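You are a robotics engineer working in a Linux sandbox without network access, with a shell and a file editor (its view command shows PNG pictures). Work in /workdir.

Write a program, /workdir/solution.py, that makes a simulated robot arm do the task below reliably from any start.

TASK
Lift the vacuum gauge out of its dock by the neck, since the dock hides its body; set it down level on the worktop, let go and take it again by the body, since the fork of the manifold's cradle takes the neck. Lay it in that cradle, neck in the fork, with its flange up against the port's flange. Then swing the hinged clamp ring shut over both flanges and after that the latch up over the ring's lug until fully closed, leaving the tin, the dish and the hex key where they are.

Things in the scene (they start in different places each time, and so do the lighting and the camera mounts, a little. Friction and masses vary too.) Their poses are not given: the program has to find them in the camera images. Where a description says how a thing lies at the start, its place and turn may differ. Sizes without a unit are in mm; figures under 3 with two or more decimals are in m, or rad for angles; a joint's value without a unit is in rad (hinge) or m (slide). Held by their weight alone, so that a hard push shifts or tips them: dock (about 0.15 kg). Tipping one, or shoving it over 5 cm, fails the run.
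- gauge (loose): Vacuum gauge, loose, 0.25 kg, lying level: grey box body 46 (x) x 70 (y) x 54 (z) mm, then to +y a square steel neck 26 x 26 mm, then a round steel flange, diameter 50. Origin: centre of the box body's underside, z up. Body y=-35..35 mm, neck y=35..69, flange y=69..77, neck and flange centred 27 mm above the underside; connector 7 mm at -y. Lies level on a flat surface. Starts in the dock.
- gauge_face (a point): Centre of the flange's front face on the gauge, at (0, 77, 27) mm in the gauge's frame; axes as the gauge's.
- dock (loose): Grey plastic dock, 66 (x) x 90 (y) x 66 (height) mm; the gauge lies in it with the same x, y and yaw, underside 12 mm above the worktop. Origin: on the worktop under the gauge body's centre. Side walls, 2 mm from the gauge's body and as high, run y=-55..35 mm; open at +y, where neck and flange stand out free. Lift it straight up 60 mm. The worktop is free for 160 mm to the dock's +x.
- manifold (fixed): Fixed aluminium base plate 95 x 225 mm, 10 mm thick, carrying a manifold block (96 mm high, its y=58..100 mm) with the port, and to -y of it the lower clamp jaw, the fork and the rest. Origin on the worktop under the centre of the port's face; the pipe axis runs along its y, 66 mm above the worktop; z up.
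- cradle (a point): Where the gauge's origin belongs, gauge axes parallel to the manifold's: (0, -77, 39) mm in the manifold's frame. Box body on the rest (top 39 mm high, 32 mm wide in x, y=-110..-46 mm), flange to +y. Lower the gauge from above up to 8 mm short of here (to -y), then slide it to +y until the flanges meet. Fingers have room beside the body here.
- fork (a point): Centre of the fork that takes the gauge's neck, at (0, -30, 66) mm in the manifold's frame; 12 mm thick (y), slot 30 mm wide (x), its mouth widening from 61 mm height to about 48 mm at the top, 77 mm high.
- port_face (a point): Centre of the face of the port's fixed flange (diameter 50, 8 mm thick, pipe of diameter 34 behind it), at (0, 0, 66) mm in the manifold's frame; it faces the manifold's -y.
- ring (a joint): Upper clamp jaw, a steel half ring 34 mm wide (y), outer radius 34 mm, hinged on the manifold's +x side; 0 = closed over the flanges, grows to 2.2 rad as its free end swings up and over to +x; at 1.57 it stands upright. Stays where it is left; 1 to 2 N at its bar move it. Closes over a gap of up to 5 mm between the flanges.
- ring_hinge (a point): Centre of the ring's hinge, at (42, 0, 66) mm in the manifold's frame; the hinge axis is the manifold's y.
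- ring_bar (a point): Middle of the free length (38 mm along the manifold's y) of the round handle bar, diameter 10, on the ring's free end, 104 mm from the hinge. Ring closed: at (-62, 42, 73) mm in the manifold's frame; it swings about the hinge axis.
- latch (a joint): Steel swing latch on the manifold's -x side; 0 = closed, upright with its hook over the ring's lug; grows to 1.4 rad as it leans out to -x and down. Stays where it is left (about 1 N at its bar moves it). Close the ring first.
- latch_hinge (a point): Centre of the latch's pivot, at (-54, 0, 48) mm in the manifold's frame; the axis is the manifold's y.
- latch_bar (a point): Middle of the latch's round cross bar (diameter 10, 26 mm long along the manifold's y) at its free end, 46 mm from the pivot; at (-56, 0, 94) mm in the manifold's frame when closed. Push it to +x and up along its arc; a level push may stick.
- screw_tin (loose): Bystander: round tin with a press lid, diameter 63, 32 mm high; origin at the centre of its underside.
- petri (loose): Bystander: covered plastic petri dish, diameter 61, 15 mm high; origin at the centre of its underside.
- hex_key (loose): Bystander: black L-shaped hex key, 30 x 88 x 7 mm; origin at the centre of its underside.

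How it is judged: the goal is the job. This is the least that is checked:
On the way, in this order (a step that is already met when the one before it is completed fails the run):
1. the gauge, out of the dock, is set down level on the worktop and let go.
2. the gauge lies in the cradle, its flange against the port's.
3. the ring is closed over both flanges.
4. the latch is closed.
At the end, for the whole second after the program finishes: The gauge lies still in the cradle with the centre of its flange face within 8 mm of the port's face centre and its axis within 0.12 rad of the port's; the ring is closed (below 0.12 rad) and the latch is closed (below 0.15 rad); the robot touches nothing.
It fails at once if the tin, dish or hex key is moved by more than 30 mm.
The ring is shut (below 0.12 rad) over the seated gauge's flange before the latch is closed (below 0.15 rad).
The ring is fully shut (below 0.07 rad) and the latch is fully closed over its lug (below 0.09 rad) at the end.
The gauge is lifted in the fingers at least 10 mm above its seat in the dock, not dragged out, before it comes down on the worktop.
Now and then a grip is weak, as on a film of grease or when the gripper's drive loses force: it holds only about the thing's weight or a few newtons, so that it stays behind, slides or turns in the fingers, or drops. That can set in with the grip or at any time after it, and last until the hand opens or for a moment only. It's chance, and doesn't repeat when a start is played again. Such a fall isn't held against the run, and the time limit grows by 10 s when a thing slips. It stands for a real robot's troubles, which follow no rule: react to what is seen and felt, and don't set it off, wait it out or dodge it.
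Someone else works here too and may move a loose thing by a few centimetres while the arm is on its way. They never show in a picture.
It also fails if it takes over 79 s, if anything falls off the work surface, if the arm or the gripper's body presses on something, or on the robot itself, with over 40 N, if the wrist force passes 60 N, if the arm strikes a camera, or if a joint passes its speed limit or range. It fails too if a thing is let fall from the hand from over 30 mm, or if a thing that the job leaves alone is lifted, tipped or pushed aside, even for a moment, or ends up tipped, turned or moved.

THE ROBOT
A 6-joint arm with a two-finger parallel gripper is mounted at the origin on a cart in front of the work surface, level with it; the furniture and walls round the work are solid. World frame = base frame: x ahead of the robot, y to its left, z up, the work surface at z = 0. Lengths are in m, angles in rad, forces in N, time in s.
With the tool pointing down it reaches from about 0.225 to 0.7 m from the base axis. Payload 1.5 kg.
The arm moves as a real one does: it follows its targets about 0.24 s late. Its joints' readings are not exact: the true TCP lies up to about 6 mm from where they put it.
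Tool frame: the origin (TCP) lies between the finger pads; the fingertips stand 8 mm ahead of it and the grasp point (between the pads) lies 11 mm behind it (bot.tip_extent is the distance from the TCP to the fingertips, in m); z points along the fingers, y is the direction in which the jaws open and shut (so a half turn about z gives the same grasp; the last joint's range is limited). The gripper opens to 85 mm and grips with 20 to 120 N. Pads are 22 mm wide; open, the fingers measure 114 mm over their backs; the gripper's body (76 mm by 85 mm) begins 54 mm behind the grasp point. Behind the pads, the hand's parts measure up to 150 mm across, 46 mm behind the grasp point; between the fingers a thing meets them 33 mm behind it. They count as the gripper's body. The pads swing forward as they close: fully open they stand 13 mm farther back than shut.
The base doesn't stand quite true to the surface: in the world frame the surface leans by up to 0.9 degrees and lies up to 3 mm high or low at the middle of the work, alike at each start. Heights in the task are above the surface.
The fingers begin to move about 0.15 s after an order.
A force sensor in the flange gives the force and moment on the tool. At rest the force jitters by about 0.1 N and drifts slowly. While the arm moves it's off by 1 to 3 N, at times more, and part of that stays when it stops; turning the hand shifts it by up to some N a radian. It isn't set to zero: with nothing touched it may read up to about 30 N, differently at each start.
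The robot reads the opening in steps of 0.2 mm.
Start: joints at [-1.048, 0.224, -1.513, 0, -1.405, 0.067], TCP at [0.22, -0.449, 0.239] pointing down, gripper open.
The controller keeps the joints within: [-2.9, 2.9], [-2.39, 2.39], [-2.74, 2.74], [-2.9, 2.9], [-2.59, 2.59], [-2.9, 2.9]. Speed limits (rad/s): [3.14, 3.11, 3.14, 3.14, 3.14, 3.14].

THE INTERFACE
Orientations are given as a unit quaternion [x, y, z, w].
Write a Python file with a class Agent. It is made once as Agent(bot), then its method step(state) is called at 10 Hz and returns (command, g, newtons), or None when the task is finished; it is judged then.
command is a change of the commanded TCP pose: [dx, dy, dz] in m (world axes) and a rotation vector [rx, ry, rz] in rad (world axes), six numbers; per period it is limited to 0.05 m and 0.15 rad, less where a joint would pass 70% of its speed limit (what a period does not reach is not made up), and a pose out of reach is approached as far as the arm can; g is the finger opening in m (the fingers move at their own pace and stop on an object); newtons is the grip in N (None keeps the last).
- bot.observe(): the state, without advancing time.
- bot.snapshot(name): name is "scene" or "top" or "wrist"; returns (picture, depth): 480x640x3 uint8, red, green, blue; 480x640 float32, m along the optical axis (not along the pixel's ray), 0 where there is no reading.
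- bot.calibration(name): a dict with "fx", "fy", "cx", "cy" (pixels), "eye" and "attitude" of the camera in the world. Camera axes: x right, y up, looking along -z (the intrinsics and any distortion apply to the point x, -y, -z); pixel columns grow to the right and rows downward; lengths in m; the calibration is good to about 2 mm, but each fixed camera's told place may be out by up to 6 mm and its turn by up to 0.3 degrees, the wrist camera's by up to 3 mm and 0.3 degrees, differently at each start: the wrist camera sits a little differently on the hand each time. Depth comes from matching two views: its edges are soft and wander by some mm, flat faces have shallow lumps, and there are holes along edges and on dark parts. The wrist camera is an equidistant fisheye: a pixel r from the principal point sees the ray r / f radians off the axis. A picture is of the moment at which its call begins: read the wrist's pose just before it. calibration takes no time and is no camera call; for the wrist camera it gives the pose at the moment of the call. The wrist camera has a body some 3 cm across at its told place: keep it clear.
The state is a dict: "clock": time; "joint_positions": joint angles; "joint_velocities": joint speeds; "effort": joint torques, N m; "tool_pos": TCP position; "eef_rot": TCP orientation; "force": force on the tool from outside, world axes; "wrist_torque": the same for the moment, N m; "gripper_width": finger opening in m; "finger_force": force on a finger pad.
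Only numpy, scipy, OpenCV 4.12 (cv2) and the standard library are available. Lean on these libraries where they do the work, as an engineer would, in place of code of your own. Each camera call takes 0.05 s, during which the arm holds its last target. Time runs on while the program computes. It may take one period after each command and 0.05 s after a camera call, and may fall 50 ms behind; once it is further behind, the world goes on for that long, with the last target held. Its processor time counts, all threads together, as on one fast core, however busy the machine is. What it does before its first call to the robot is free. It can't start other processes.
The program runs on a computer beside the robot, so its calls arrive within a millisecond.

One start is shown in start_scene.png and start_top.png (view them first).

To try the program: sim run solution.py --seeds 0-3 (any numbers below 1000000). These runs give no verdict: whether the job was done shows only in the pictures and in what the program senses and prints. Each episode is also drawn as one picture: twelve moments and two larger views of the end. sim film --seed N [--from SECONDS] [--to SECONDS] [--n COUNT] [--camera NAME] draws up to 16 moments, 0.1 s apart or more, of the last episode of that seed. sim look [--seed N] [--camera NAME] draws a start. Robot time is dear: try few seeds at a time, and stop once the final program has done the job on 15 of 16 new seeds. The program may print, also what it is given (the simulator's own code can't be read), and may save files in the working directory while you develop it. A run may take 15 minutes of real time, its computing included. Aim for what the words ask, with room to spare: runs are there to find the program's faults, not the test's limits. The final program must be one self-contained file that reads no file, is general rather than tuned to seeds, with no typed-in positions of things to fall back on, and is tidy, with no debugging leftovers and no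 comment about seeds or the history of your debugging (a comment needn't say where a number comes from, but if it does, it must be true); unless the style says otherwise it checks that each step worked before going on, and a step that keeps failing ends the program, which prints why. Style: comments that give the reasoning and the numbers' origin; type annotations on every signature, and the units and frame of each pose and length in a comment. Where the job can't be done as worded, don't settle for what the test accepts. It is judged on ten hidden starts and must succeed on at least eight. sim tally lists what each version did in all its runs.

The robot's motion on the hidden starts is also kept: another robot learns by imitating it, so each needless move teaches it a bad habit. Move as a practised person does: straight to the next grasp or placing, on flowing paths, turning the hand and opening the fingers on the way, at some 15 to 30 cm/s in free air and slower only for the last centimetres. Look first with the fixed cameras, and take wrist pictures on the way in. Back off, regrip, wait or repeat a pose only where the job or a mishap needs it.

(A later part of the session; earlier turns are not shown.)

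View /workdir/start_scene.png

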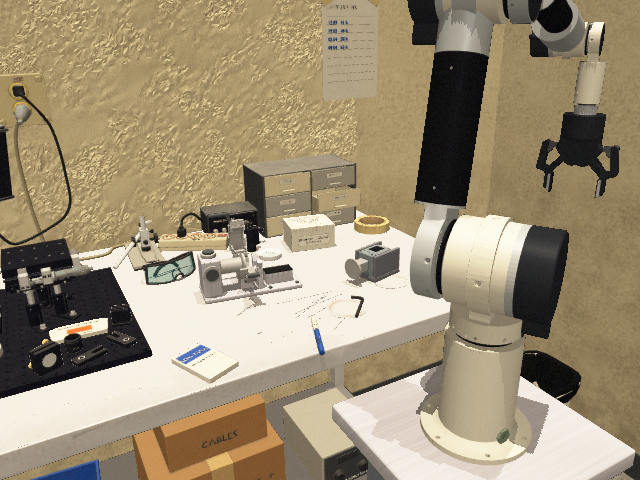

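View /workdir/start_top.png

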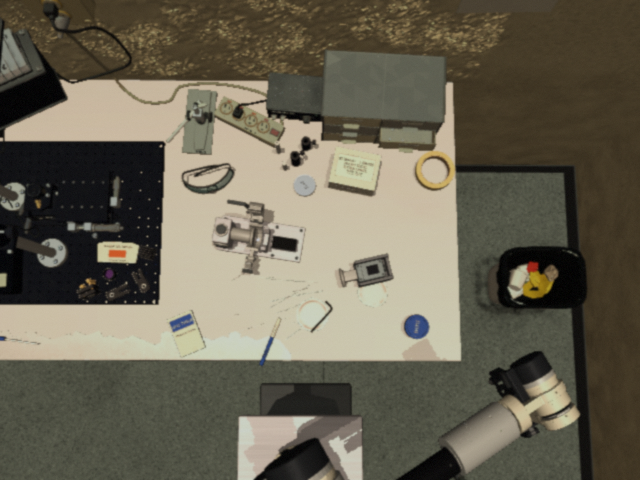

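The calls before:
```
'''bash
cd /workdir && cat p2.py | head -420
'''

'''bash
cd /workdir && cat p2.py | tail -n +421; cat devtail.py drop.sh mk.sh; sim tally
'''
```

```text


def ring_from_above(view: View, manifold: Pose) -> float:
    """A first idea of the open ring's angle: where along its arc the top picture is darkest."""
    angles = np.linspace(np.pi / 2, RING.widest, 32)
    along = np.outer(np.linspace(-0.7, 0.7, 8) * RING.half_length, [0, 1, 0])
    bars = np.array([RING.bar(angle) + along for angle in angles])
    return float(angles[view.sample(view.grey, to_world(manifold, bars)).mean(1).argmin()])


def free_spot(views: Sequence[View], origin: Pose, cradle: Pose) -> Pose:
    """A pose on the worktop near `origin` (itself on the worktop) with room for gauge and fingers."""
    cell = 5 * MM
    y, x = np.mgrid[-50:51, -50:51] * cell
    ground = to_world(origin, np.dstack([x, y, 0 * x]))
    free = np.zeros(x.shape, bool)
    for view in views:
        # Bare worktop has been seen at its own depth and is not black, as the thin hex key is.
        depth = view.sample(cv2.medianBlur(view.depth, 5), ground, cv2.INTER_NEAREST)
        free |= (np.abs(depth - view.project(ground)[1]) < 3 * MM) & (view.sample(view.grey, ground) > 55)
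    room = cv2.distanceTransform(free.astype(np.uint8), cv2.DIST_L2, 5) * cell
    # Around the gauge's origin: its own outline, and the open fingers' way from neck to body.
    outline = (np.abs(x) < 26 * MM) & (-46 * MM < y) & (y < 81 * MM) | (np.abs(x) < 51 * MM) & (-11 * MM < y) & (y < 66 * MM)
    room = cv2.erode(room, outline[34:-34, 34:-34].astype(np.uint8), borderValue=0)
    way = np.hypot(x, y) + np.linalg.norm(ground - cradle[:3, 3], axis=2)
    # Room up to 20 mm is worth a longer way, and so is the dock's +x side, where no bystanders stand.
    cost = way - 10 * np.minimum(room, 20 * MM) + 0.1 * (x < 0)
    cost[(room < 8 * MM) | (np.hypot(ground[..., 0], ground[..., 1]) > 0.7)] = np.inf
    if np.isinf(cost.min()):
        return origin @ shift(x=100)  # the middle of the stretch that the task keeps free
    return origin @ pose((x.flat[cost.argmin()], y.flat[cost.argmin()], 0))


# ---------------------------------------------------------------- moving

# The hand over a level thing: fingers down, jaws along its x, camera on its -y side. From there
# the camera sees the display in both grasps, and it is the nearer of the two turns from the start.
DOWN = pose(turn=np.pi * np.array([1, -1, 0]) / np.sqrt(2))
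PERIOD = 0.1
FAST, CARRY, CAREFUL, CREEP = 0.32, 0.28, 0.14, 0.014  # top speeds, m/s
# The arm's links (m), fitted to its joint and TCP readings.
SHOULDER_HEIGHT, UPPER_ARM, FOREARM, WRIST_TO_TCP = 0.261, 0.357, 0.425, 0.3


def coordinates(tool: Pose) -> Array:
    """A tool pose as position (m) and rotation vector (rad) away from DOWN, world axes."""
    return np.append(tool[:3, 3], Rotation.from_matrix(tool[:3, :3] @ DOWN[:3, :3].T).as_rotvec())


def elbow_angle(tool: Pose) -> float:
    wrist = to_world(tool, np.array([0, 0, -WRIST_TO_TCP])) - (0, 0, SHOULDER_HEIGHT)
    return float(np.arccos(np.clip((wrist @ wrist - UPPER_ARM ** 2 - FOREARM ** 2) / (2 * UPPER_ARM * FOREARM), -1, 1)))


def minimum_jerk(share: float) -> float:
    return share ** 3 * (10 - 15 * share + 6 * share ** 2)


class Path:
    """The commanded tool pose as a sum of smooth strokes.

    Strokes may overlap, which rounds corners and lets a correction join a move under way."""

    def __init__(self, tool: Pose) -> None:
        self.time = 0.0
        self.sent = tool
        self.stop_at(tool)

    def stop_at(self, tool: Pose) -> None:
        self.base = coordinates(tool)
        self.goal = self.base.copy()
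        self.end = self.time
        self.strokes: list[tuple[float, float, Callable[[float], Array]]] = []

    def add(self, shape: Callable[[float], Array], duration: float) -> None:
        """Start a stroke; `shape` gives its change of coordinates at each share of its duration."""
        self.strokes.append((self.time, duration, shape))
        self.goal = self.goal + shape(1.0)
        self.end = max(self.end, self.time + duration)

    def head_for(self, tool: Pose, speed: float) -> None:
        change = coordinates(tool) - self.goal
        length, angle = np.linalg.norm(change[:3]), np.linalg.norm(change[3:])
        if length > 0.4 * MM or angle > 0.005:  # less is the camera's noise
            # A minimum-jerk stroke peaks at 1.875 L/T and 5.77 L/T^2; allow 0.9 m/s^2.
            # A long turn asks for 2 rad/s, and `advance` flattens its peak.
            duration = max(1.875 * length / speed, 1.875 * angle / 2, np.sqrt(5.77 * length / 0.9), 0.3)
            self.add(lambda share: change * minimum_jerk(share), duration)

    def at(self, time: float) -> Pose:
        values = self.base + sum(shape(min((time - start) / duration, 1.0)) for start, duration, shape in self.strokes)
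        return pose(values[:3], values[3:]) @ DOWN

    def advance(self, elapsed: float) -> Array:
        """The next command. The controller drops what it cannot do in a period, so the path is
        slowed to stay below that; near full stretch the elbow sets the limit (0.22 rad a period)."""
        while True:
            tool = self.at(self.time + elapsed)
            length, angle = apart(tool, self.sent)
            excess = max(length / 0.045, angle / 0.145, abs(elbow_angle(tool) - elbow_angle(self.sent)) / 0.18)
            if excess <= 1 or elapsed < 0.01:
                break
            elapsed *= 0.85
        command = np.append(tool[:3, 3] - self.sent[:3, 3], Rotation.from_matrix(tool[:3, :3] @ self.sent[:3, :3].T).as_rotvec())
        self.time, self.sent = self.time + elapsed, tool
        return command


@dataclass(frozen=True)
class Grasp:
    name: str
    tool: Pose  # gauge frame
    width: float  # m, of the part between the pads
    opening: float  # m, on the way in


# The 22 mm pads go in the middle of the 34 mm neck, or near the centre of mass on the body. At
# 26 mm above the underside they cover the part, and the body's top stays 16 mm clear of the palm.
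NECK = Grasp("neck", shift(0, 52.5, 26) @ DOWN, 26 * MM, 52 * MM)
BODY = Grasp("body", shift(0, 3, 26) @ DOWN, 46 * MM, 66 * MM)
GRIP = 70.0  # N; held by the neck, the gauge's weight has a lever of some 40 mm on the pads
MOST_TWIST = 0.2  # rad in the fingers; a hand that leans more to make up for it would touch the open ring
LIGHT_GRIP = 20.0  # N, the least: a lever's bar has to turn between the pads
ASTRIDE_RING = 28 * MM  # the opening on the way to the ring's bar, 10 mm thick
LOOSE_ON_RING = 13 * MM  # the opening that guides it without squeezing
ASTRIDE_LATCH = 44 * MM  # the opening on the way to the latch's bar, 26 mm long


def ring_hold(angle: float) -> Pose:
    """Tool pose (manifold frame) that holds the ring's bar at this angle.

    The bar is 12 mm up the pads, and rolls some 8 mm higher once it is squeezed (measured)."""
    return pose(RING.bar(angle)) @ shift(z=np.interp(angle, (0, 0.8), (-10, -4))) @ DOWN


def latch_hold(angle: float) -> Pose:
    """Tool pose (manifold frame) that holds the latch's bar by its ends at this angle.

    Held so, it pivots between the pads and can be lifted along its arc, where the slanted back
    of a finger would wedge. It sits at the pads' lower +x corner, to keep them off the ring's bar."""
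    return pose(LATCH.bar(angle), (0, 0, np.pi / 2)) @ shift(0, 2, 1) @ DOWN


# ---------------------------------------------------------------- the job

class Mishap(Exception):
    """A step went wrong in a way that another try may mend."""


class Slip(Mishap):
    """The grip failed as the gauge was being lifted."""


class Failure(Exception):
    """The job cannot go on."""


class Agent:
    def __init__(self, bot: Any) -> None:
        self.bot = bot
        self.state = bot.observe()
        self.path = Path(tool_pose(self.state))
        self.clock = self.state["clock"] - PERIOD  # when the last command went out
        self.opening, self.grip = NECK.opening, GRIP
        self.usual_force = self.state["force"]  # N, world axes: the reading with nothing touched
        self.worktop = self.dock = self.gauge = self.manifold = np.eye(4)  # the first look sets these
        self.spot: Optional[Pose] = None  # where the gauge is set down
        self.views: list[View] = []  # the latest wrist pictures from above the things
        self.camera_error = 0.0  # m, along the tool's y
        self.picture_time = -np.inf
        self.gauge_time = -np.inf  # when the wrist camera last saw the gauge
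        self.screws_seen = 0  # the most of the manifold's screws that it has seen at once from nearby
        self.grasp = NECK
        self.held: Optional[Pose] = None  # the gauge in the tool frame, while it is in the hand
        self.unpacked = False  # whether the gauge has lain level on the worktop, let go
        self.seated = False  # whether it was last seen in the cradle, let go
        self.angles = {lever.name: lever.widest for lever in (RING, LATCH)}  # rad, as last seen
        self.job = self.work()

    def step(self, state: dict) -> Optional[tuple[Array, float, float]]:
        self.state = state
        try:
            next(self.job)
        except StopIteration:
            return None
        except Failure as reason:
            self.say(f"giving up: {reason}")
            return None
        now = self.bot.observe()["clock"]  # pictures take time
        elapsed, self.clock = min(now - self.clock, 1.5 * PERIOD), now
        return self.path.advance(elapsed), self.opening, self.grip

    def say(self, text: str) -> None:
        print(f"{self.state['clock']:5.1f} s  {text}")

    @property
    def tool(self) -> Pose:
        return tool_pose(self.state)

    # ---- watching

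    def wrist_view(self) -> View:
        view = View(self.bot, "wrist")
        view.camera[:3, 3] += view.tool[:3, 1] * self.camera_error
        self.picture_time = self.state["clock"]
        # The arm's errors tilt the picture differently from place to place, so the nearest worktop counts.
        worktop = fit_worktop(view.cloud(6), view.tool[:3, 3], 0.2, 1 * MM)
        if worktop is not None:
            self.worktop = worktop
        if view.tool[2, 3] > 0.08:
            self.views = self.views[-5:] + [view]
        return view

    def watch_gauge(self) -> None:
        """Update the gauge's pose, in the world and in the hand, and the manifold's if it is near."""
        view = self.wrist_view()
        gauge = find_gauge(view, self.gauge if self.held is None else view.tool @ self.held)
        if gauge is not None:
            display = gauge @ DISPLAY
            if display[:3, 2] @ self.worktop[:3, 2] > np.cos(0.03):
                # It is level, and the wide worktop gives that more exactly than its small top.
                gauge = frame_on(display[:3, 3], self.worktop[:3, 2], display[:3, 1]) @ inverse(DISPLAY)
            self.gauge, self.gauge_time = gauge, self.state["clock"]
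            if self.held is not None:
                self.held = inverse(view.tool) @ gauge
                if apart(inverse(self.held), self.grasp.tool)[0] > 40 * MM:
                    self.held = None
                    raise Mishap("the gauge dropped")
            elif self.spot is None:  # not yet lifted, so it shows where the dock is
                dock = gauge @ inverse(DOCK_SEAT)
                change = dock[:2, 3] - self.dock[:2, 3]
                # A small change is the top camera's error, which the manifold shares; a large one is someone's doing.
                if np.linalg.norm(change) < 14 * MM and not self.screws_seen:
                    self.manifold = pose((*change, 0)) @ self.manifold
                self.dock = dock
        self.see_manifold(view)
        if gauge is not None:
            # The fork leaves 2 mm to either side, and the ring closes over a gap of 5 mm. Ask for a gap
            # under 2.5 mm, but don't go back on it for the scatter of later pictures.
            cradle = self.manifold @ CRADLE
            miss = np.abs(to_local(cradle @ GAUGE_FACE, (gauge @ GAUGE_FACE)[:3, 3]))
            allowed = np.array([6, 5, 6] if self.seated else [4.5, 2.5, 4]) * MM
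            self.seated = self.held is None and bool(np.all(miss < allowed)) and apart(gauge, cradle)[1] < 0.08

    def see_manifold(self, view: View) -> None:
        self.manifold = laid_on(self.worktop, self.manifold)
        distance = np.linalg.norm((view.tool - self.manifold @ REST)[:2, 3])
        if distance < 0.17 and self.height(view.tool) > 50 * MM:
            self.manifold, screws = refine_manifold(view, self.manifold, (10 if self.screws_seen > 1 else 24) * MM)
            if distance < 0.1:
                self.screws_seen = max(self.screws_seen, screws)

    def watch_levers(self) -> None:
        view = self.wrist_view()
        self.see_manifold(view)
        for lever in (RING, LATCH):
            angle = lever_angle(view, self.manifold, lever)
            if angle is not None:
                self.angles[lever.name] = angle

    def height(self, frame: Pose) -> float:
        """Height (m) of a frame's origin above the worktop."""
        return float(to_local(self.worktop, frame[:3, 3])[2])

    def tilt(self, frame: Pose) -> float:
        return float(np.arccos(np.clip(frame[:3, 2] @ self.worktop[:3, 2], -1, 1)))

    # ---- motion

    def tick(self, watch: Optional[Callable[[], None]] = None, limit: float = 20.0, drift: bool = True) -> Steps:
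        """One period, with a picture in every other one. A force over `limit` (N) is a mishap."""
        yield
        force = self.state["force"] - self.usual_force
        if np.linalg.norm(force) > limit:
            raise Mishap(f"met a force of {np.linalg.norm(force):.0f} N")
        if drift:  # the sensor's error creeps, whereas a touch of this stiff arm jumps by some 10 N a period
            self.usual_force = self.usual_force + np.clip(0.5 * force, -1, 1)
        if self.held is not None and self.state["gripper_width"] < self.grasp.width - 6 * MM:
            self.held = None
            raise Mishap("the gauge dropped")
        if watch and self.state["clock"] > self.picture_time + 2 * PERIOD:
            watch()

    def glide(self, target: Callable[[], Pose], speed: float, watch: Optional[Callable[[], None]] = None,
              lead: float = 0.0, limit: float = 20.0) -> Steps:
        """Move to a tool pose that may change on the way. Returns `lead` (s) early, for the next move to blend in."""
        self.path.head_for(target(), speed)
        end = self.path.end
        while self.path.time < end - lead - PERIOD / 2:
            yield from self.tick(watch, limit)
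            goal = self.path.goal
            self.path.head_for(target(), speed)
            if np.linalg.norm((self.path.goal - goal)[:3]) > 6 * MM:  # too much to make up during the next move
                end = max(end, self.path.end + lead / 2)

    def arrive(self, within: float, watch: Optional[Callable[[], None]] = None) -> Steps:
        """Let the arm, which follows late, come to `within` (m) of the path's end."""
        while np.linalg.norm(self.state["tool_pos"] - self.path.goal[:3]) > within:
            if self.path.time > self.path.end + 1:
                if np.linalg.norm(self.state["tool_pos"] - self.path.goal[:3]) > within + 3 * MM:
                    self.path.sent = self.tool  # the controller has dropped part of the way
                    raise Mishap("the arm did not arrive")
                return
            yield from self.tick(watch)

    def press(self, direction: Array, reach: float, force: float, early: float = np.inf) -> Steps:
        """Creep up to `reach` (m) along a world direction and stop on meeting `force` (N). Returns whether it did.

        A force does not count while the lagging arm is still over `early` (m) before the start of the creep."""
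        start, change = self.path.goal[:3], np.append(direction * reach, np.zeros(3))
        self.path.add(lambda share: change * share, reach / CREEP)
        while self.path.time < self.path.end + 3 * PERIOD:
            yield from self.tick(limit=35.0, drift=False)
            if (self.usual_force - self.state["force"]) @ direction > force and (start - self.state["tool_pos"]) @ direction < early:
                # Take back the command's lead over the arm along the push, and a little more to ease off.
                goal = pose(self.path.goal[:3], self.path.goal[3:]) @ DOWN
                goal[:3, 3] -= direction * ((goal[:3, 3] - self.state["tool_pos"]) @ direction + 1.2 * MM)
                self.path.stop_at(goal)
                return True
        return False

    def rise(self, height: float, speed: float, watch: Optional[Callable[[], None]] = None, lead: float = 0.0) -> Steps:
        """Move straight up from the path's end until the TCP is `height` (m) above the worktop."""
        tool = pose(self.path.goal[:3], self.path.goal[3:]) @ DOWN
        tool[:3, 3] += self.worktop[:3, 2] * max(height - self.height(tool), 0)
        yield from self.glide(lambda: tool, speed, watch, lead)

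    def let_go(self) -> Steps:
        """Open the fingers wide enough to pass the body, and wait until the pads are clear."""
        self.gauge, self.held, self.opening = self.tool @ self.held, None, BODY.opening
        for _ in range(10):
            yield from self.tick(limit=45.0, drift=False)
            if self.state["gripper_width"] > max(self.grasp.width + 3 * MM, 36 * MM):
                break
        self.usual_force = self.state["force"]

    # ---- the gauge

    def choose_grasp(self) -> Grasp:
        """The body, unless the dock stands where the fingers would go."""
        x, y, _ = to_local(self.dock, to_world(self.gauge, np.array([[-38, 3, 27], [38, 3, 27]]) * MM)).T / MM
        return NECK if np.any((np.abs(x) < 46) & (-70 < y) & (y < 50)) else BODY

    def take(self) -> Steps:
        """Grip the gauge, following it with the wrist camera on the way in."""
        self.grasp = self.choose_grasp()
        x, y, z = to_local(self.gauge, self.state["tool_pos"]) / MM
        astride = abs(x) < 6 and -10 < y < 58 and z < 60 and apart(self.tool, self.gauge @ self.grasp.tool)[1] < 0.12
        if not astride:  # if they are, the open fingers need only slide along it
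            yield from self.rise(self.height(self.gauge) + 85 * MM, FAST, self.watch_gauge, lead=0.2)
            self.opening = self.grasp.opening
            # 75 mm above the grasp the fingertips are 39 mm over the body.
            yield from self.glide(lambda: self.gauge @ shift(z=75) @ self.grasp.tool, FAST, self.watch_gauge, lead=0.55)
            if self.gauge_time < self.state["clock"] - 0.6:
                raise Mishap("the gauge is not where it was")
        aimed_at = self.gauge

        def watch() -> None:
            self.watch_gauge()
            if self.gauge_time < self.state["clock"] - 0.6:
                raise Mishap("the gauge is out of sight")
            if apart(self.gauge @ self.grasp.tool, aimed_at @ self.grasp.tool)[0] > 6 * MM:
                raise Mishap("the gauge was moved")

        yield from self.glide(lambda: self.gauge @ self.grasp.tool, 0.2, watch)
        yield from self.arrive(8 * MM, watch)  # the rest goes by before the fingers get there
        self.opening, self.grip = 0.0, GRIP
        for _ in range(12):
            before = self.state["gripper_width"]
            yield from self.tick(limit=40.0, drift=False)
            if self.state["gripper_width"] < self.grasp.width + 3 * MM and before - self.state["gripper_width"] < 1 * MM:
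                break
        if abs(self.state["gripper_width"] - self.grasp.width) > 3 * MM:
            raise Mishap(f"the fingers missed the {self.grasp.name}")
        if self.grip_is_weak():
            raise Mishap("the grip is weak")
        self.held = inverse(self.tool) @ self.gauge
        self.watch_gauge()
        self.say(f"holding the gauge by the {self.grasp.name}")

    def grip_is_weak(self) -> bool:
        return self.state["finger_force"] < 0.4 * GRIP

    def twist(self) -> float:
        """How far (rad) the held gauge has turned in the fingers."""
        return apart(inverse(self.held), self.grasp.tool)[1]

    def holding_at(self, gauge: Pose) -> Pose:
        """The tool pose that puts the held gauge at a pose, however it sits in the fingers now."""
        return gauge @ inverse(self.held)

    def carry(self, clear: float, target: Callable[[], Pose], lead: float) -> Steps:
        """Lift the gauge straight up until it is `clear` (m) of the worktop, and on to a tool pose.

        If the grip fails before the hand has left that line, the gauge is put back for a fresh
        grip. Later the quickest way down is to go on, allowing for how it has slipped."""
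        start, gripped = self.tool, self.held
        ends = to_world(start @ gripped, np.array([[0, -35, 0], [0, 77, 2]]) * MM)  # its lowest points, if tilted
        lowest = to_local(self.worktop, ends)[:, 2].min()

        def on_the_line() -> bool:
            return np.linalg.norm(to_local(start, self.state["tool_pos"])[:2]) < 6 * MM

        def watch() -> None:
            self.watch_gauge()
            distance, angle = apart(self.held, gripped)
            if on_the_line() and (distance > 4 * MM or angle > 0.08 or self.grip_is_weak()):
                raise Slip("the grip fails")

        # The wrist starts before the shoulder, which swings the hand some 4 mm towards the base as a
        # lift begins (measured). The dock leaves only 2 mm, so hold the wrist back for a moment.
        outward = np.append(start[:2, 3], 0) / np.linalg.norm(start[:2, 3])
        swing = 3.5 * MM * np.append(outward, np.cross(outward, (0, 0, 1)) / WRIST_TO_TCP)
        self.path.add(lambda share: swing * np.sin(np.pi * share) ** 2, 0.65)
        try:
            # A lift that has to pass the dock's walls stays straight for longer.
            yield from self.rise(self.height(start) + clear - lowest, 0.24, watch, lead=0.25 if clear > 66 * MM else 0.45)
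            yield from self.glide(target, CARRY, watch, lead)
        except Slip:
            if lowest > 45 * MM:  # higher than the cradle: it was picked up from no support
```

```text
                raise
            # The grasped spot goes back to where it came from, even if it has sunk between the pads.
            spot = self.grasp.tool[:3, 3]
            sunk = max((to_world(self.held, spot) - to_world(gripped, spot))[2], 0)
            self.path.stop_at(self.tool)
            yield from self.glide(lambda: start @ pose((0, 0, -sunk - 1 * MM)), CAREFUL)
            yield from self.press(-self.worktop[:3, 2], 3 * MM, 4.0)
            yield from self.let_go()
            raise

    def set_down(self) -> Steps:
        """Take the gauge out of the dock, lay it level on a free spot of the worktop and let go."""
        if self.spot is None:
            self.spot = free_spot(self.views, laid_on(self.worktop, self.gauge), self.manifold @ CRADLE)

        def over_spot(above: float) -> Pose:
            """Tool pose with the gauge `above` (mm) the spot."""
            return self.holding_at(laid_on(self.worktop, self.spot) @ shift(z=above))

        # At 95 mm it clears the dock's 66 mm walls even if its tail sags in the fingers.
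        yield from self.carry(95 * MM, lambda: over_spot(95), lead=0.35)
        yield from self.glide(lambda: over_spot(2), 0.2, self.watch_gauge)
        yield from self.press(-self.worktop[:3, 2], 10 * MM, 3.0)
        yield from self.let_go()
        self.watch_gauge()
        if not self.lies_level():
            raise Mishap("the gauge does not lie level on the worktop")
        self.unpacked = True
        self.say("the gauge lies on the worktop")

    def lies_level(self) -> bool:
        return abs(self.height(self.gauge)) < 4 * MM and self.tilt(self.gauge) < 0.05

    def lower_into_cradle(self) -> Steps:
        """Bring the gauge over the cradle and lower it onto the rest, 5 mm short of the port."""
        def over_cradle(above: float, short: float = 5) -> Pose:
            """Tool pose with the gauge `above` and `short` of its place (mm)."""
            if self.twist() > MOST_TWIST:
                raise Mishap("the gauge has turned in the fingers")
            return self.holding_at(self.manifold @ CRADLE @ shift(0, -short, above))

        x, y, _ = to_local(self.manifold @ CRADLE, self.gauge[:3, 3]) / MM
        way = np.linspace(self.gauge[:2, 3], (self.manifold @ CRADLE)[:2, 3], 20)
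        from_dock = np.linalg.norm(way - self.dock[:2, 3], axis=1)
        above = 58  # mm over the rest: the flange then clears the port's by 8 mm
        if y > -25 and (abs(x) > 15 or y > 15):
            above = 145  # from beside the clamp the way leads over the open ring
        # On a long way that leads off from the dock, a rising slope clears the bystanders, rest and fork.
        sloping = y < -150 and from_dock.min() > min(from_dock[0] - 3 * MM, 0.13)
        clear = (45 if sloping else 39 + above) * MM
        if abs(x) > 15 + 0.6 * abs(y):  # a straight way from the side would graze the open ring
            yield from self.carry(clear, lambda: over_cradle(above, 32), lead=0.35)
            yield from self.glide(lambda: over_cradle(above), CARRY, self.watch_gauge, lead=0.3)
        else:
            yield from self.carry(clear, lambda: over_cradle(above), lead=0.3)
        deadline = self.state["clock"] + 1.5
        while not self.screws_seen:  # the top camera alone is too coarse for the fork's 2 mm of play
            if self.state["clock"] > deadline:
                raise Mishap("the manifold's plate does not show")
            yield from self.tick()
            self.watch_gauge()
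        yield from self.glide(lambda: over_cradle(above), CARRY, self.watch_gauge, lead=0.25)
        yield from self.glide(lambda: over_cradle(2), 0.11, self.watch_gauge, limit=12.0)
        yield from self.press(-self.manifold[:3, 2], 8 * MM, 3.0)

    def lay_in_cradle(self) -> Steps:
        """Lay the gauge in the cradle, slide it up to the port's flange and let go."""
        x, y, z = to_local(self.manifold @ CRADLE, self.gauge[:3, 3])
        if not (abs(x) < 3 * MM and -9 * MM < y < 2 * MM and abs(z) < 2 * MM and self.tilt(self.gauge) < 0.05):
            yield from self.lower_into_cradle()
        yield from self.press(self.manifold[:3, 1], 12 * MM, 8.0)
        yield from self.let_go()
        self.watch_gauge()
        if not self.seated:
            raise Mishap("the gauge is not seated")
        self.say("the gauge is seated")

    # ---- the clamp

    def angle(self, lever: Lever) -> float:
        return float(np.clip(self.angles[lever.name], 0, lever.widest))

    def is_shut(self, lever: Lever) -> bool:
        return self.angles[lever.name] < lever.shut

    def sweep(self, lever: Lever, hold: Callable[[float], Pose], speed: float, squeeze_below: float) -> Steps:
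        """Swing a lever to zero at a mean `speed` (rad/s); `hold` gives the tool pose (manifold frame) at each angle."""
        start = self.angle(lever)
        manifold, began, duration = self.manifold, self.path.time, max(start / speed, 0.7)
        origin = coordinates(manifold @ hold(start))

        def angle(share: float) -> float:
            return start * (1 + np.cos(np.pi * share)) / 2

        def shape(share: float) -> Array:
            # The lagging arm cuts inside the arc and sags at its end, so aim that much wider.
            radial = lever.bar(angle(share)) - lever.hinge
            wider = pose(radial / np.linalg.norm(radial) * lever.wider * min(3 * share, 1))
            return coordinates(manifold @ wider @ hold(angle(share))) - origin

        self.path.add(shape, duration)
        while self.path.time < began + duration - PERIOD / 2:
            if angle((self.path.time - began) / duration) < squeeze_below:
                self.opening = 0.0
            yield from self.tick(self.watch_levers, 30.0, drift=False)

    def close_ring(self) -> Steps:
        """Take the ring by its bar, swing it down to its stop and let go."""
        def above_bar() -> Pose:
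            tool = ring_hold(self.angle(RING))
            tool[2, 3] = 194 * MM  # fingertips 11 mm above the top of the bar's arc
            return self.manifold @ tool

        def watch_rise() -> None:
            self.watch_gauge()
            if self.height(self.tool) > 85 * MM:  # the fingertips will be above the gauge when they move
                self.opening = ASTRIDE_RING

        yield from self.rise(194 * MM, FAST, watch_rise, lead=0.5)
        self.opening, self.grip = ASTRIDE_RING, LIGHT_GRIP
        yield from self.glide(above_bar, FAST, self.watch_levers, lead=0.2)
        if not self.seated:
            raise Mishap("the gauge is no longer seated")
        yield from self.glide(lambda: self.manifold @ ring_hold(self.angle(RING)), CAREFUL, self.watch_levers)
        yield from self.arrive(15 * MM, self.watch_levers)
        # Over the top a pad pushes the loose bar; squeezed, it would roll up the pads and strain the
        # hinge. Lower down the bar moves along the pads, and only their friction can take it there.
        self.opening = LOOSE_ON_RING
        yield from self.sweep(RING, ring_hold, 1.05, squeeze_below=0.8)
        yield from self.press_home(RING, -self.manifold[:3, 2], 2 * BAR_RADIUS, ASTRIDE_RING)

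    def press_home(self, lever: Lever, direction: Array, width: float, opening: float) -> Steps:
        """Press a lever, held over `width` (m), onto its stop along a world direction, and open to `opening` (m)."""
        felt = yield from self.press(direction, 14 * MM, 8.0, early=lever.shut * np.linalg.norm(lever.arm) / 2)
        felt &= abs(self.state["gripper_width"] - width) < 3 * MM
        # The bar may have crept between the pads, so the next pictures have the last word.
        self.angles[lever.name] = 0.0 if felt else 2 * lever.shut
        self.opening = opening
        yield from self.tick(limit=45.0, drift=False)
        if not felt:
            raise Mishap(f"the {lever.name}'s stop was not felt")

    def close_latch(self) -> Steps:
        """Take the latch by its bar, swing it up to its stop, let go and draw the hand away."""
        def above_bar() -> Pose:
            tool = latch_hold(self.angle(LATCH))
            tool[2, 3] = 116 * MM  # fingertips 9 mm above the top of the bar's arc
            return self.manifold @ tool

        yield from self.rise(116 * MM, 0.2, self.watch_levers, lead=0.4)
        self.opening = ASTRIDE_LATCH
        yield from self.glide(above_bar, CAREFUL, self.watch_levers, lead=0.3)
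        if not self.is_shut(RING):
            raise Mishap("the ring is not shut")
        self.say("the ring is shut")
        yield from self.glide(lambda: self.manifold @ latch_hold(self.angle(LATCH)), CAREFUL, self.watch_levers)
        yield from self.arrive(6 * MM, self.watch_levers)
        self.opening = 0.0
        yield from self.tick()
        yield from self.sweep(LATCH, latch_hold, 0.85, squeeze_below=np.inf)
        yield from self.press_home(LATCH, self.manifold[:3, 0], 2 * LATCH.half_length, ASTRIDE_LATCH)
        yield from self.rise(150 * MM, 0.2, self.watch_levers)
        yield from self.arrive(5 * MM, self.watch_levers)
        if not (self.is_shut(LATCH) and self.is_shut(RING)):
            raise Mishap("the clamp is not shut")
        self.say("the latch is shut")

    # ---- the whole job

    def recover(self) -> Steps:
        """Stop after a mishap, free the fingers unless they hold the gauge, and see where it is."""
        self.path.stop_at(self.tool)
        if self.held is None and self.grip == LIGHT_GRIP:  # at the clamp
            self.opening = max(self.opening, self.state["gripper_width"] + 15 * MM)
        elif self.held is None:
            self.opening = max(self.opening, self.grasp.opening)
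        for _ in range(4):  # the force dies away as the command comes back to the arm
            yield from self.tick(limit=np.inf)
        self.usual_force = self.state["force"]
        self.watch_gauge()
        if self.held is not None or (self.grip == LIGHT_GRIP and self.seated):
            return
        if self.gauge_time < self.state["clock"]:
            yield from self.rise(0.2, FAST, self.watch_gauge)
            yield from self.arrive(10 * MM, self.watch_gauge)
        if self.gauge_time < self.state["clock"] - 0.6:
            raise Failure("the gauge is not to be seen")
        self.unpacked |= self.lies_level()

    def next_step(self) -> Optional[Steps]:
        """What the state of things calls for, or None when the job is done."""
        if self.held is not None:
            ready = self.unpacked and self.grasp is BODY and self.twist() <= MOST_TWIST
            return self.lay_in_cradle() if ready else self.set_down()
        if not (self.unpacked and self.seated):
            if self.angle(RING) < 1.3:
                raise Failure("the gauge is not seated and the ring is in the way")
            return self.take()
        if not self.is_shut(RING):
            return self.close_ring()
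        return None if self.is_shut(LATCH) else self.close_latch()

    def work(self) -> Steps:
        view = View(self.bot, "top")
        dock, manifold = survey(view)
        if dock is None or manifold is None:
            raise Failure("the top camera does not show the dock and the manifold")
        self.dock, self.gauge, self.manifold = dock, dock @ DOCK_SEAT, manifold
        self.angles[RING.name] = ring_from_above(view, manifold)
        self.camera_error = camera_side_error(View(self.bot, "wrist"), self.state["gripper_width"])
        mishaps, step = 0, self.next_step()
        while step is not None:
            try:
                yield from step
                step = self.next_step()
            except Mishap as mishap:
                self.say(str(mishap))
                mishaps, step = mishaps + 1, self.recover()
                if mishaps > 5:
                    raise Failure(f"too many mishaps, the last being that {mishap}") from mishap

import pickle as _pk, glob as _gl, time as _tm
_A=Agent
def _claim():
    k=len(_gl.glob('d/r*.pkl'))
    while True:
        try: open(f'd/r{k}.pkl','x').close(); return k
        except FileExistsError: k+=1
class _Bot:
    def __init__(s,b): s.b=b; s.shots=[]
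    def observe(s): return s.b.observe()
    def calibration(s,n): return s.b.calibration(n)
    def snapshot(s,n):
        st=s.b.observe();c=s.b.calibration(n);r=s.b.snapshot(n);s.shots.append((n,st,c)+tuple(r));return r
class Agent(_A):
    def __init__(s,bot):
        s._b=_Bot(bot); s._log=[]; super().__init__(s._b)
    def step(s,st):
        t=_tm.process_time()
        try: r=super().step(st)
        except Exception:
            import traceback; traceback.print_exc(); print(traceback.format_exc()); r=None
        g=s.job;names=[]
        while g is not None and hasattr(g,'gi_code'): names.append(g.gi_code.co_name); g=g.gi_yieldfrom
        s._log.append(dict(st=st,sent=s.path.sent,gauge=s.gauge,man=s.manifold,top=s.worktop,held=s.held,uf=s.usual_force,op=s.opening,ph=names,ang=dict(s.angles),fix=s.screws_seen,cpu=_tm.process_time()-t,gt=s.gauge_time))
        if not hasattr(s,'_k'): s._k=len(_gl.glob('d/r*.pkl'));s._k=s._k*0+_claim(); s._n=0; print('log',s._k)
        if r is None: s._b.snapshot('top');s._b.snapshot('wrist');s._b.snapshot('scene');print(s.angles)
        if r is None or len(s._log)%5==1: _pk.dump((s._log,None),open(f'd/r{s._k}.pkl','wb'))
        if s._b.shots:
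            _pk.dump([x[:4]+((x[4]*1e4).astype('u2'),) for x in s._b.shots],open(f'd/s{s._k}_{s._n:03d}.pkl','wb'));s._n+=1;s._b.shots=[]
        return r
# usage: drop.sh seed "python condition"
cat dev.py > devd.py; cat >> devd.py <<X

_B=Agent
class Agent(_B):
    _left=None
    def step(s,st):
        r=super().step(st)
        if r is None: return r
        ph=s._log[-1]['ph']; d=to_local(s.dock,st['tool_pos'])*1e3; m=to_local(s.manifold,st['tool_pos'])*1e3
        if s._left is None and s.held is not None and ($2): s._left=2; s._w=st['gripper_width']+.004; print('TEST DROP',st['clock'])
        if s._left: s._left-=1; return r[0],s._w,r[2]
        return r
X
sim run devd.py --seeds $1
cat p1.py p2.py > solution.py; cat solution.py devtail.py > dev.py
versions 1-6: 15 runs
version 7, dev.py: 1 runs, on seeds 0; peak wrist force 26 N, highest fall 0 mm, largest shift of a thing to be left alone 1 mm
version 8, dev.py: 1 runs, on seeds 1; peak wrist force 59 N, highest fall 3 mm, largest shift of a thing to be left alone 0 mm
version 9, dev.py: 2 runs, on seeds 1; peak wrist force 9 N, highest fall 0 mm, largest shift of a thing to be left alone 3 mm
version 10, dev.py: 1 runs, on seeds 1; peak wrist force 32 N, highest fall 2 mm, largest shift of a thing to be left alone 0 mm
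version 11, dev.py: 1 runs, on seeds 1; peak wrist force 39 N, highest fall 19 mm, largest shift of a thing to be left alone 0 mm
version 12, dev.py: 1 runs, on seeds 1; peak wrist force 29 N, highest fall 0 mm, largest shift of a thing to be left alone 0 mm
version 13, dev.py: 4 runs, on seeds 2-5; peak wrist force 36 N, highest fall 0 mm, largest shift of a thing to be left alone 1 mm
version 14, dev.py: 4 runs, on seeds 3-4,6-7; peak wrist force 24 N, highest fall 0 mm, largest shift of a thing to be left alone 1 mm
version 15, devd.py: 1 runs, on seeds 6; peak wrist force 13 N, highest fall 22 mm, largest shift of a thing to be left alone 1 mm
version 16, devd.py: 1 runs, on seeds 7; peak wrist force 17 N, highest fall 29 mm, largest shift of a thing to be left alone 0 mm
version 17, devd.py: 1 runs, on seeds 8; peak wrist force 19 N, highest fall 44 mm, largest shift of a thing to be left alone 0 mm
version 18, dev.py: 8 runs, on seeds 10-17; peak wrist force 23 N, highest fall 0 mm, largest shift of a thing to be left alone 2 mm
The program as it stands hasn't run.
```

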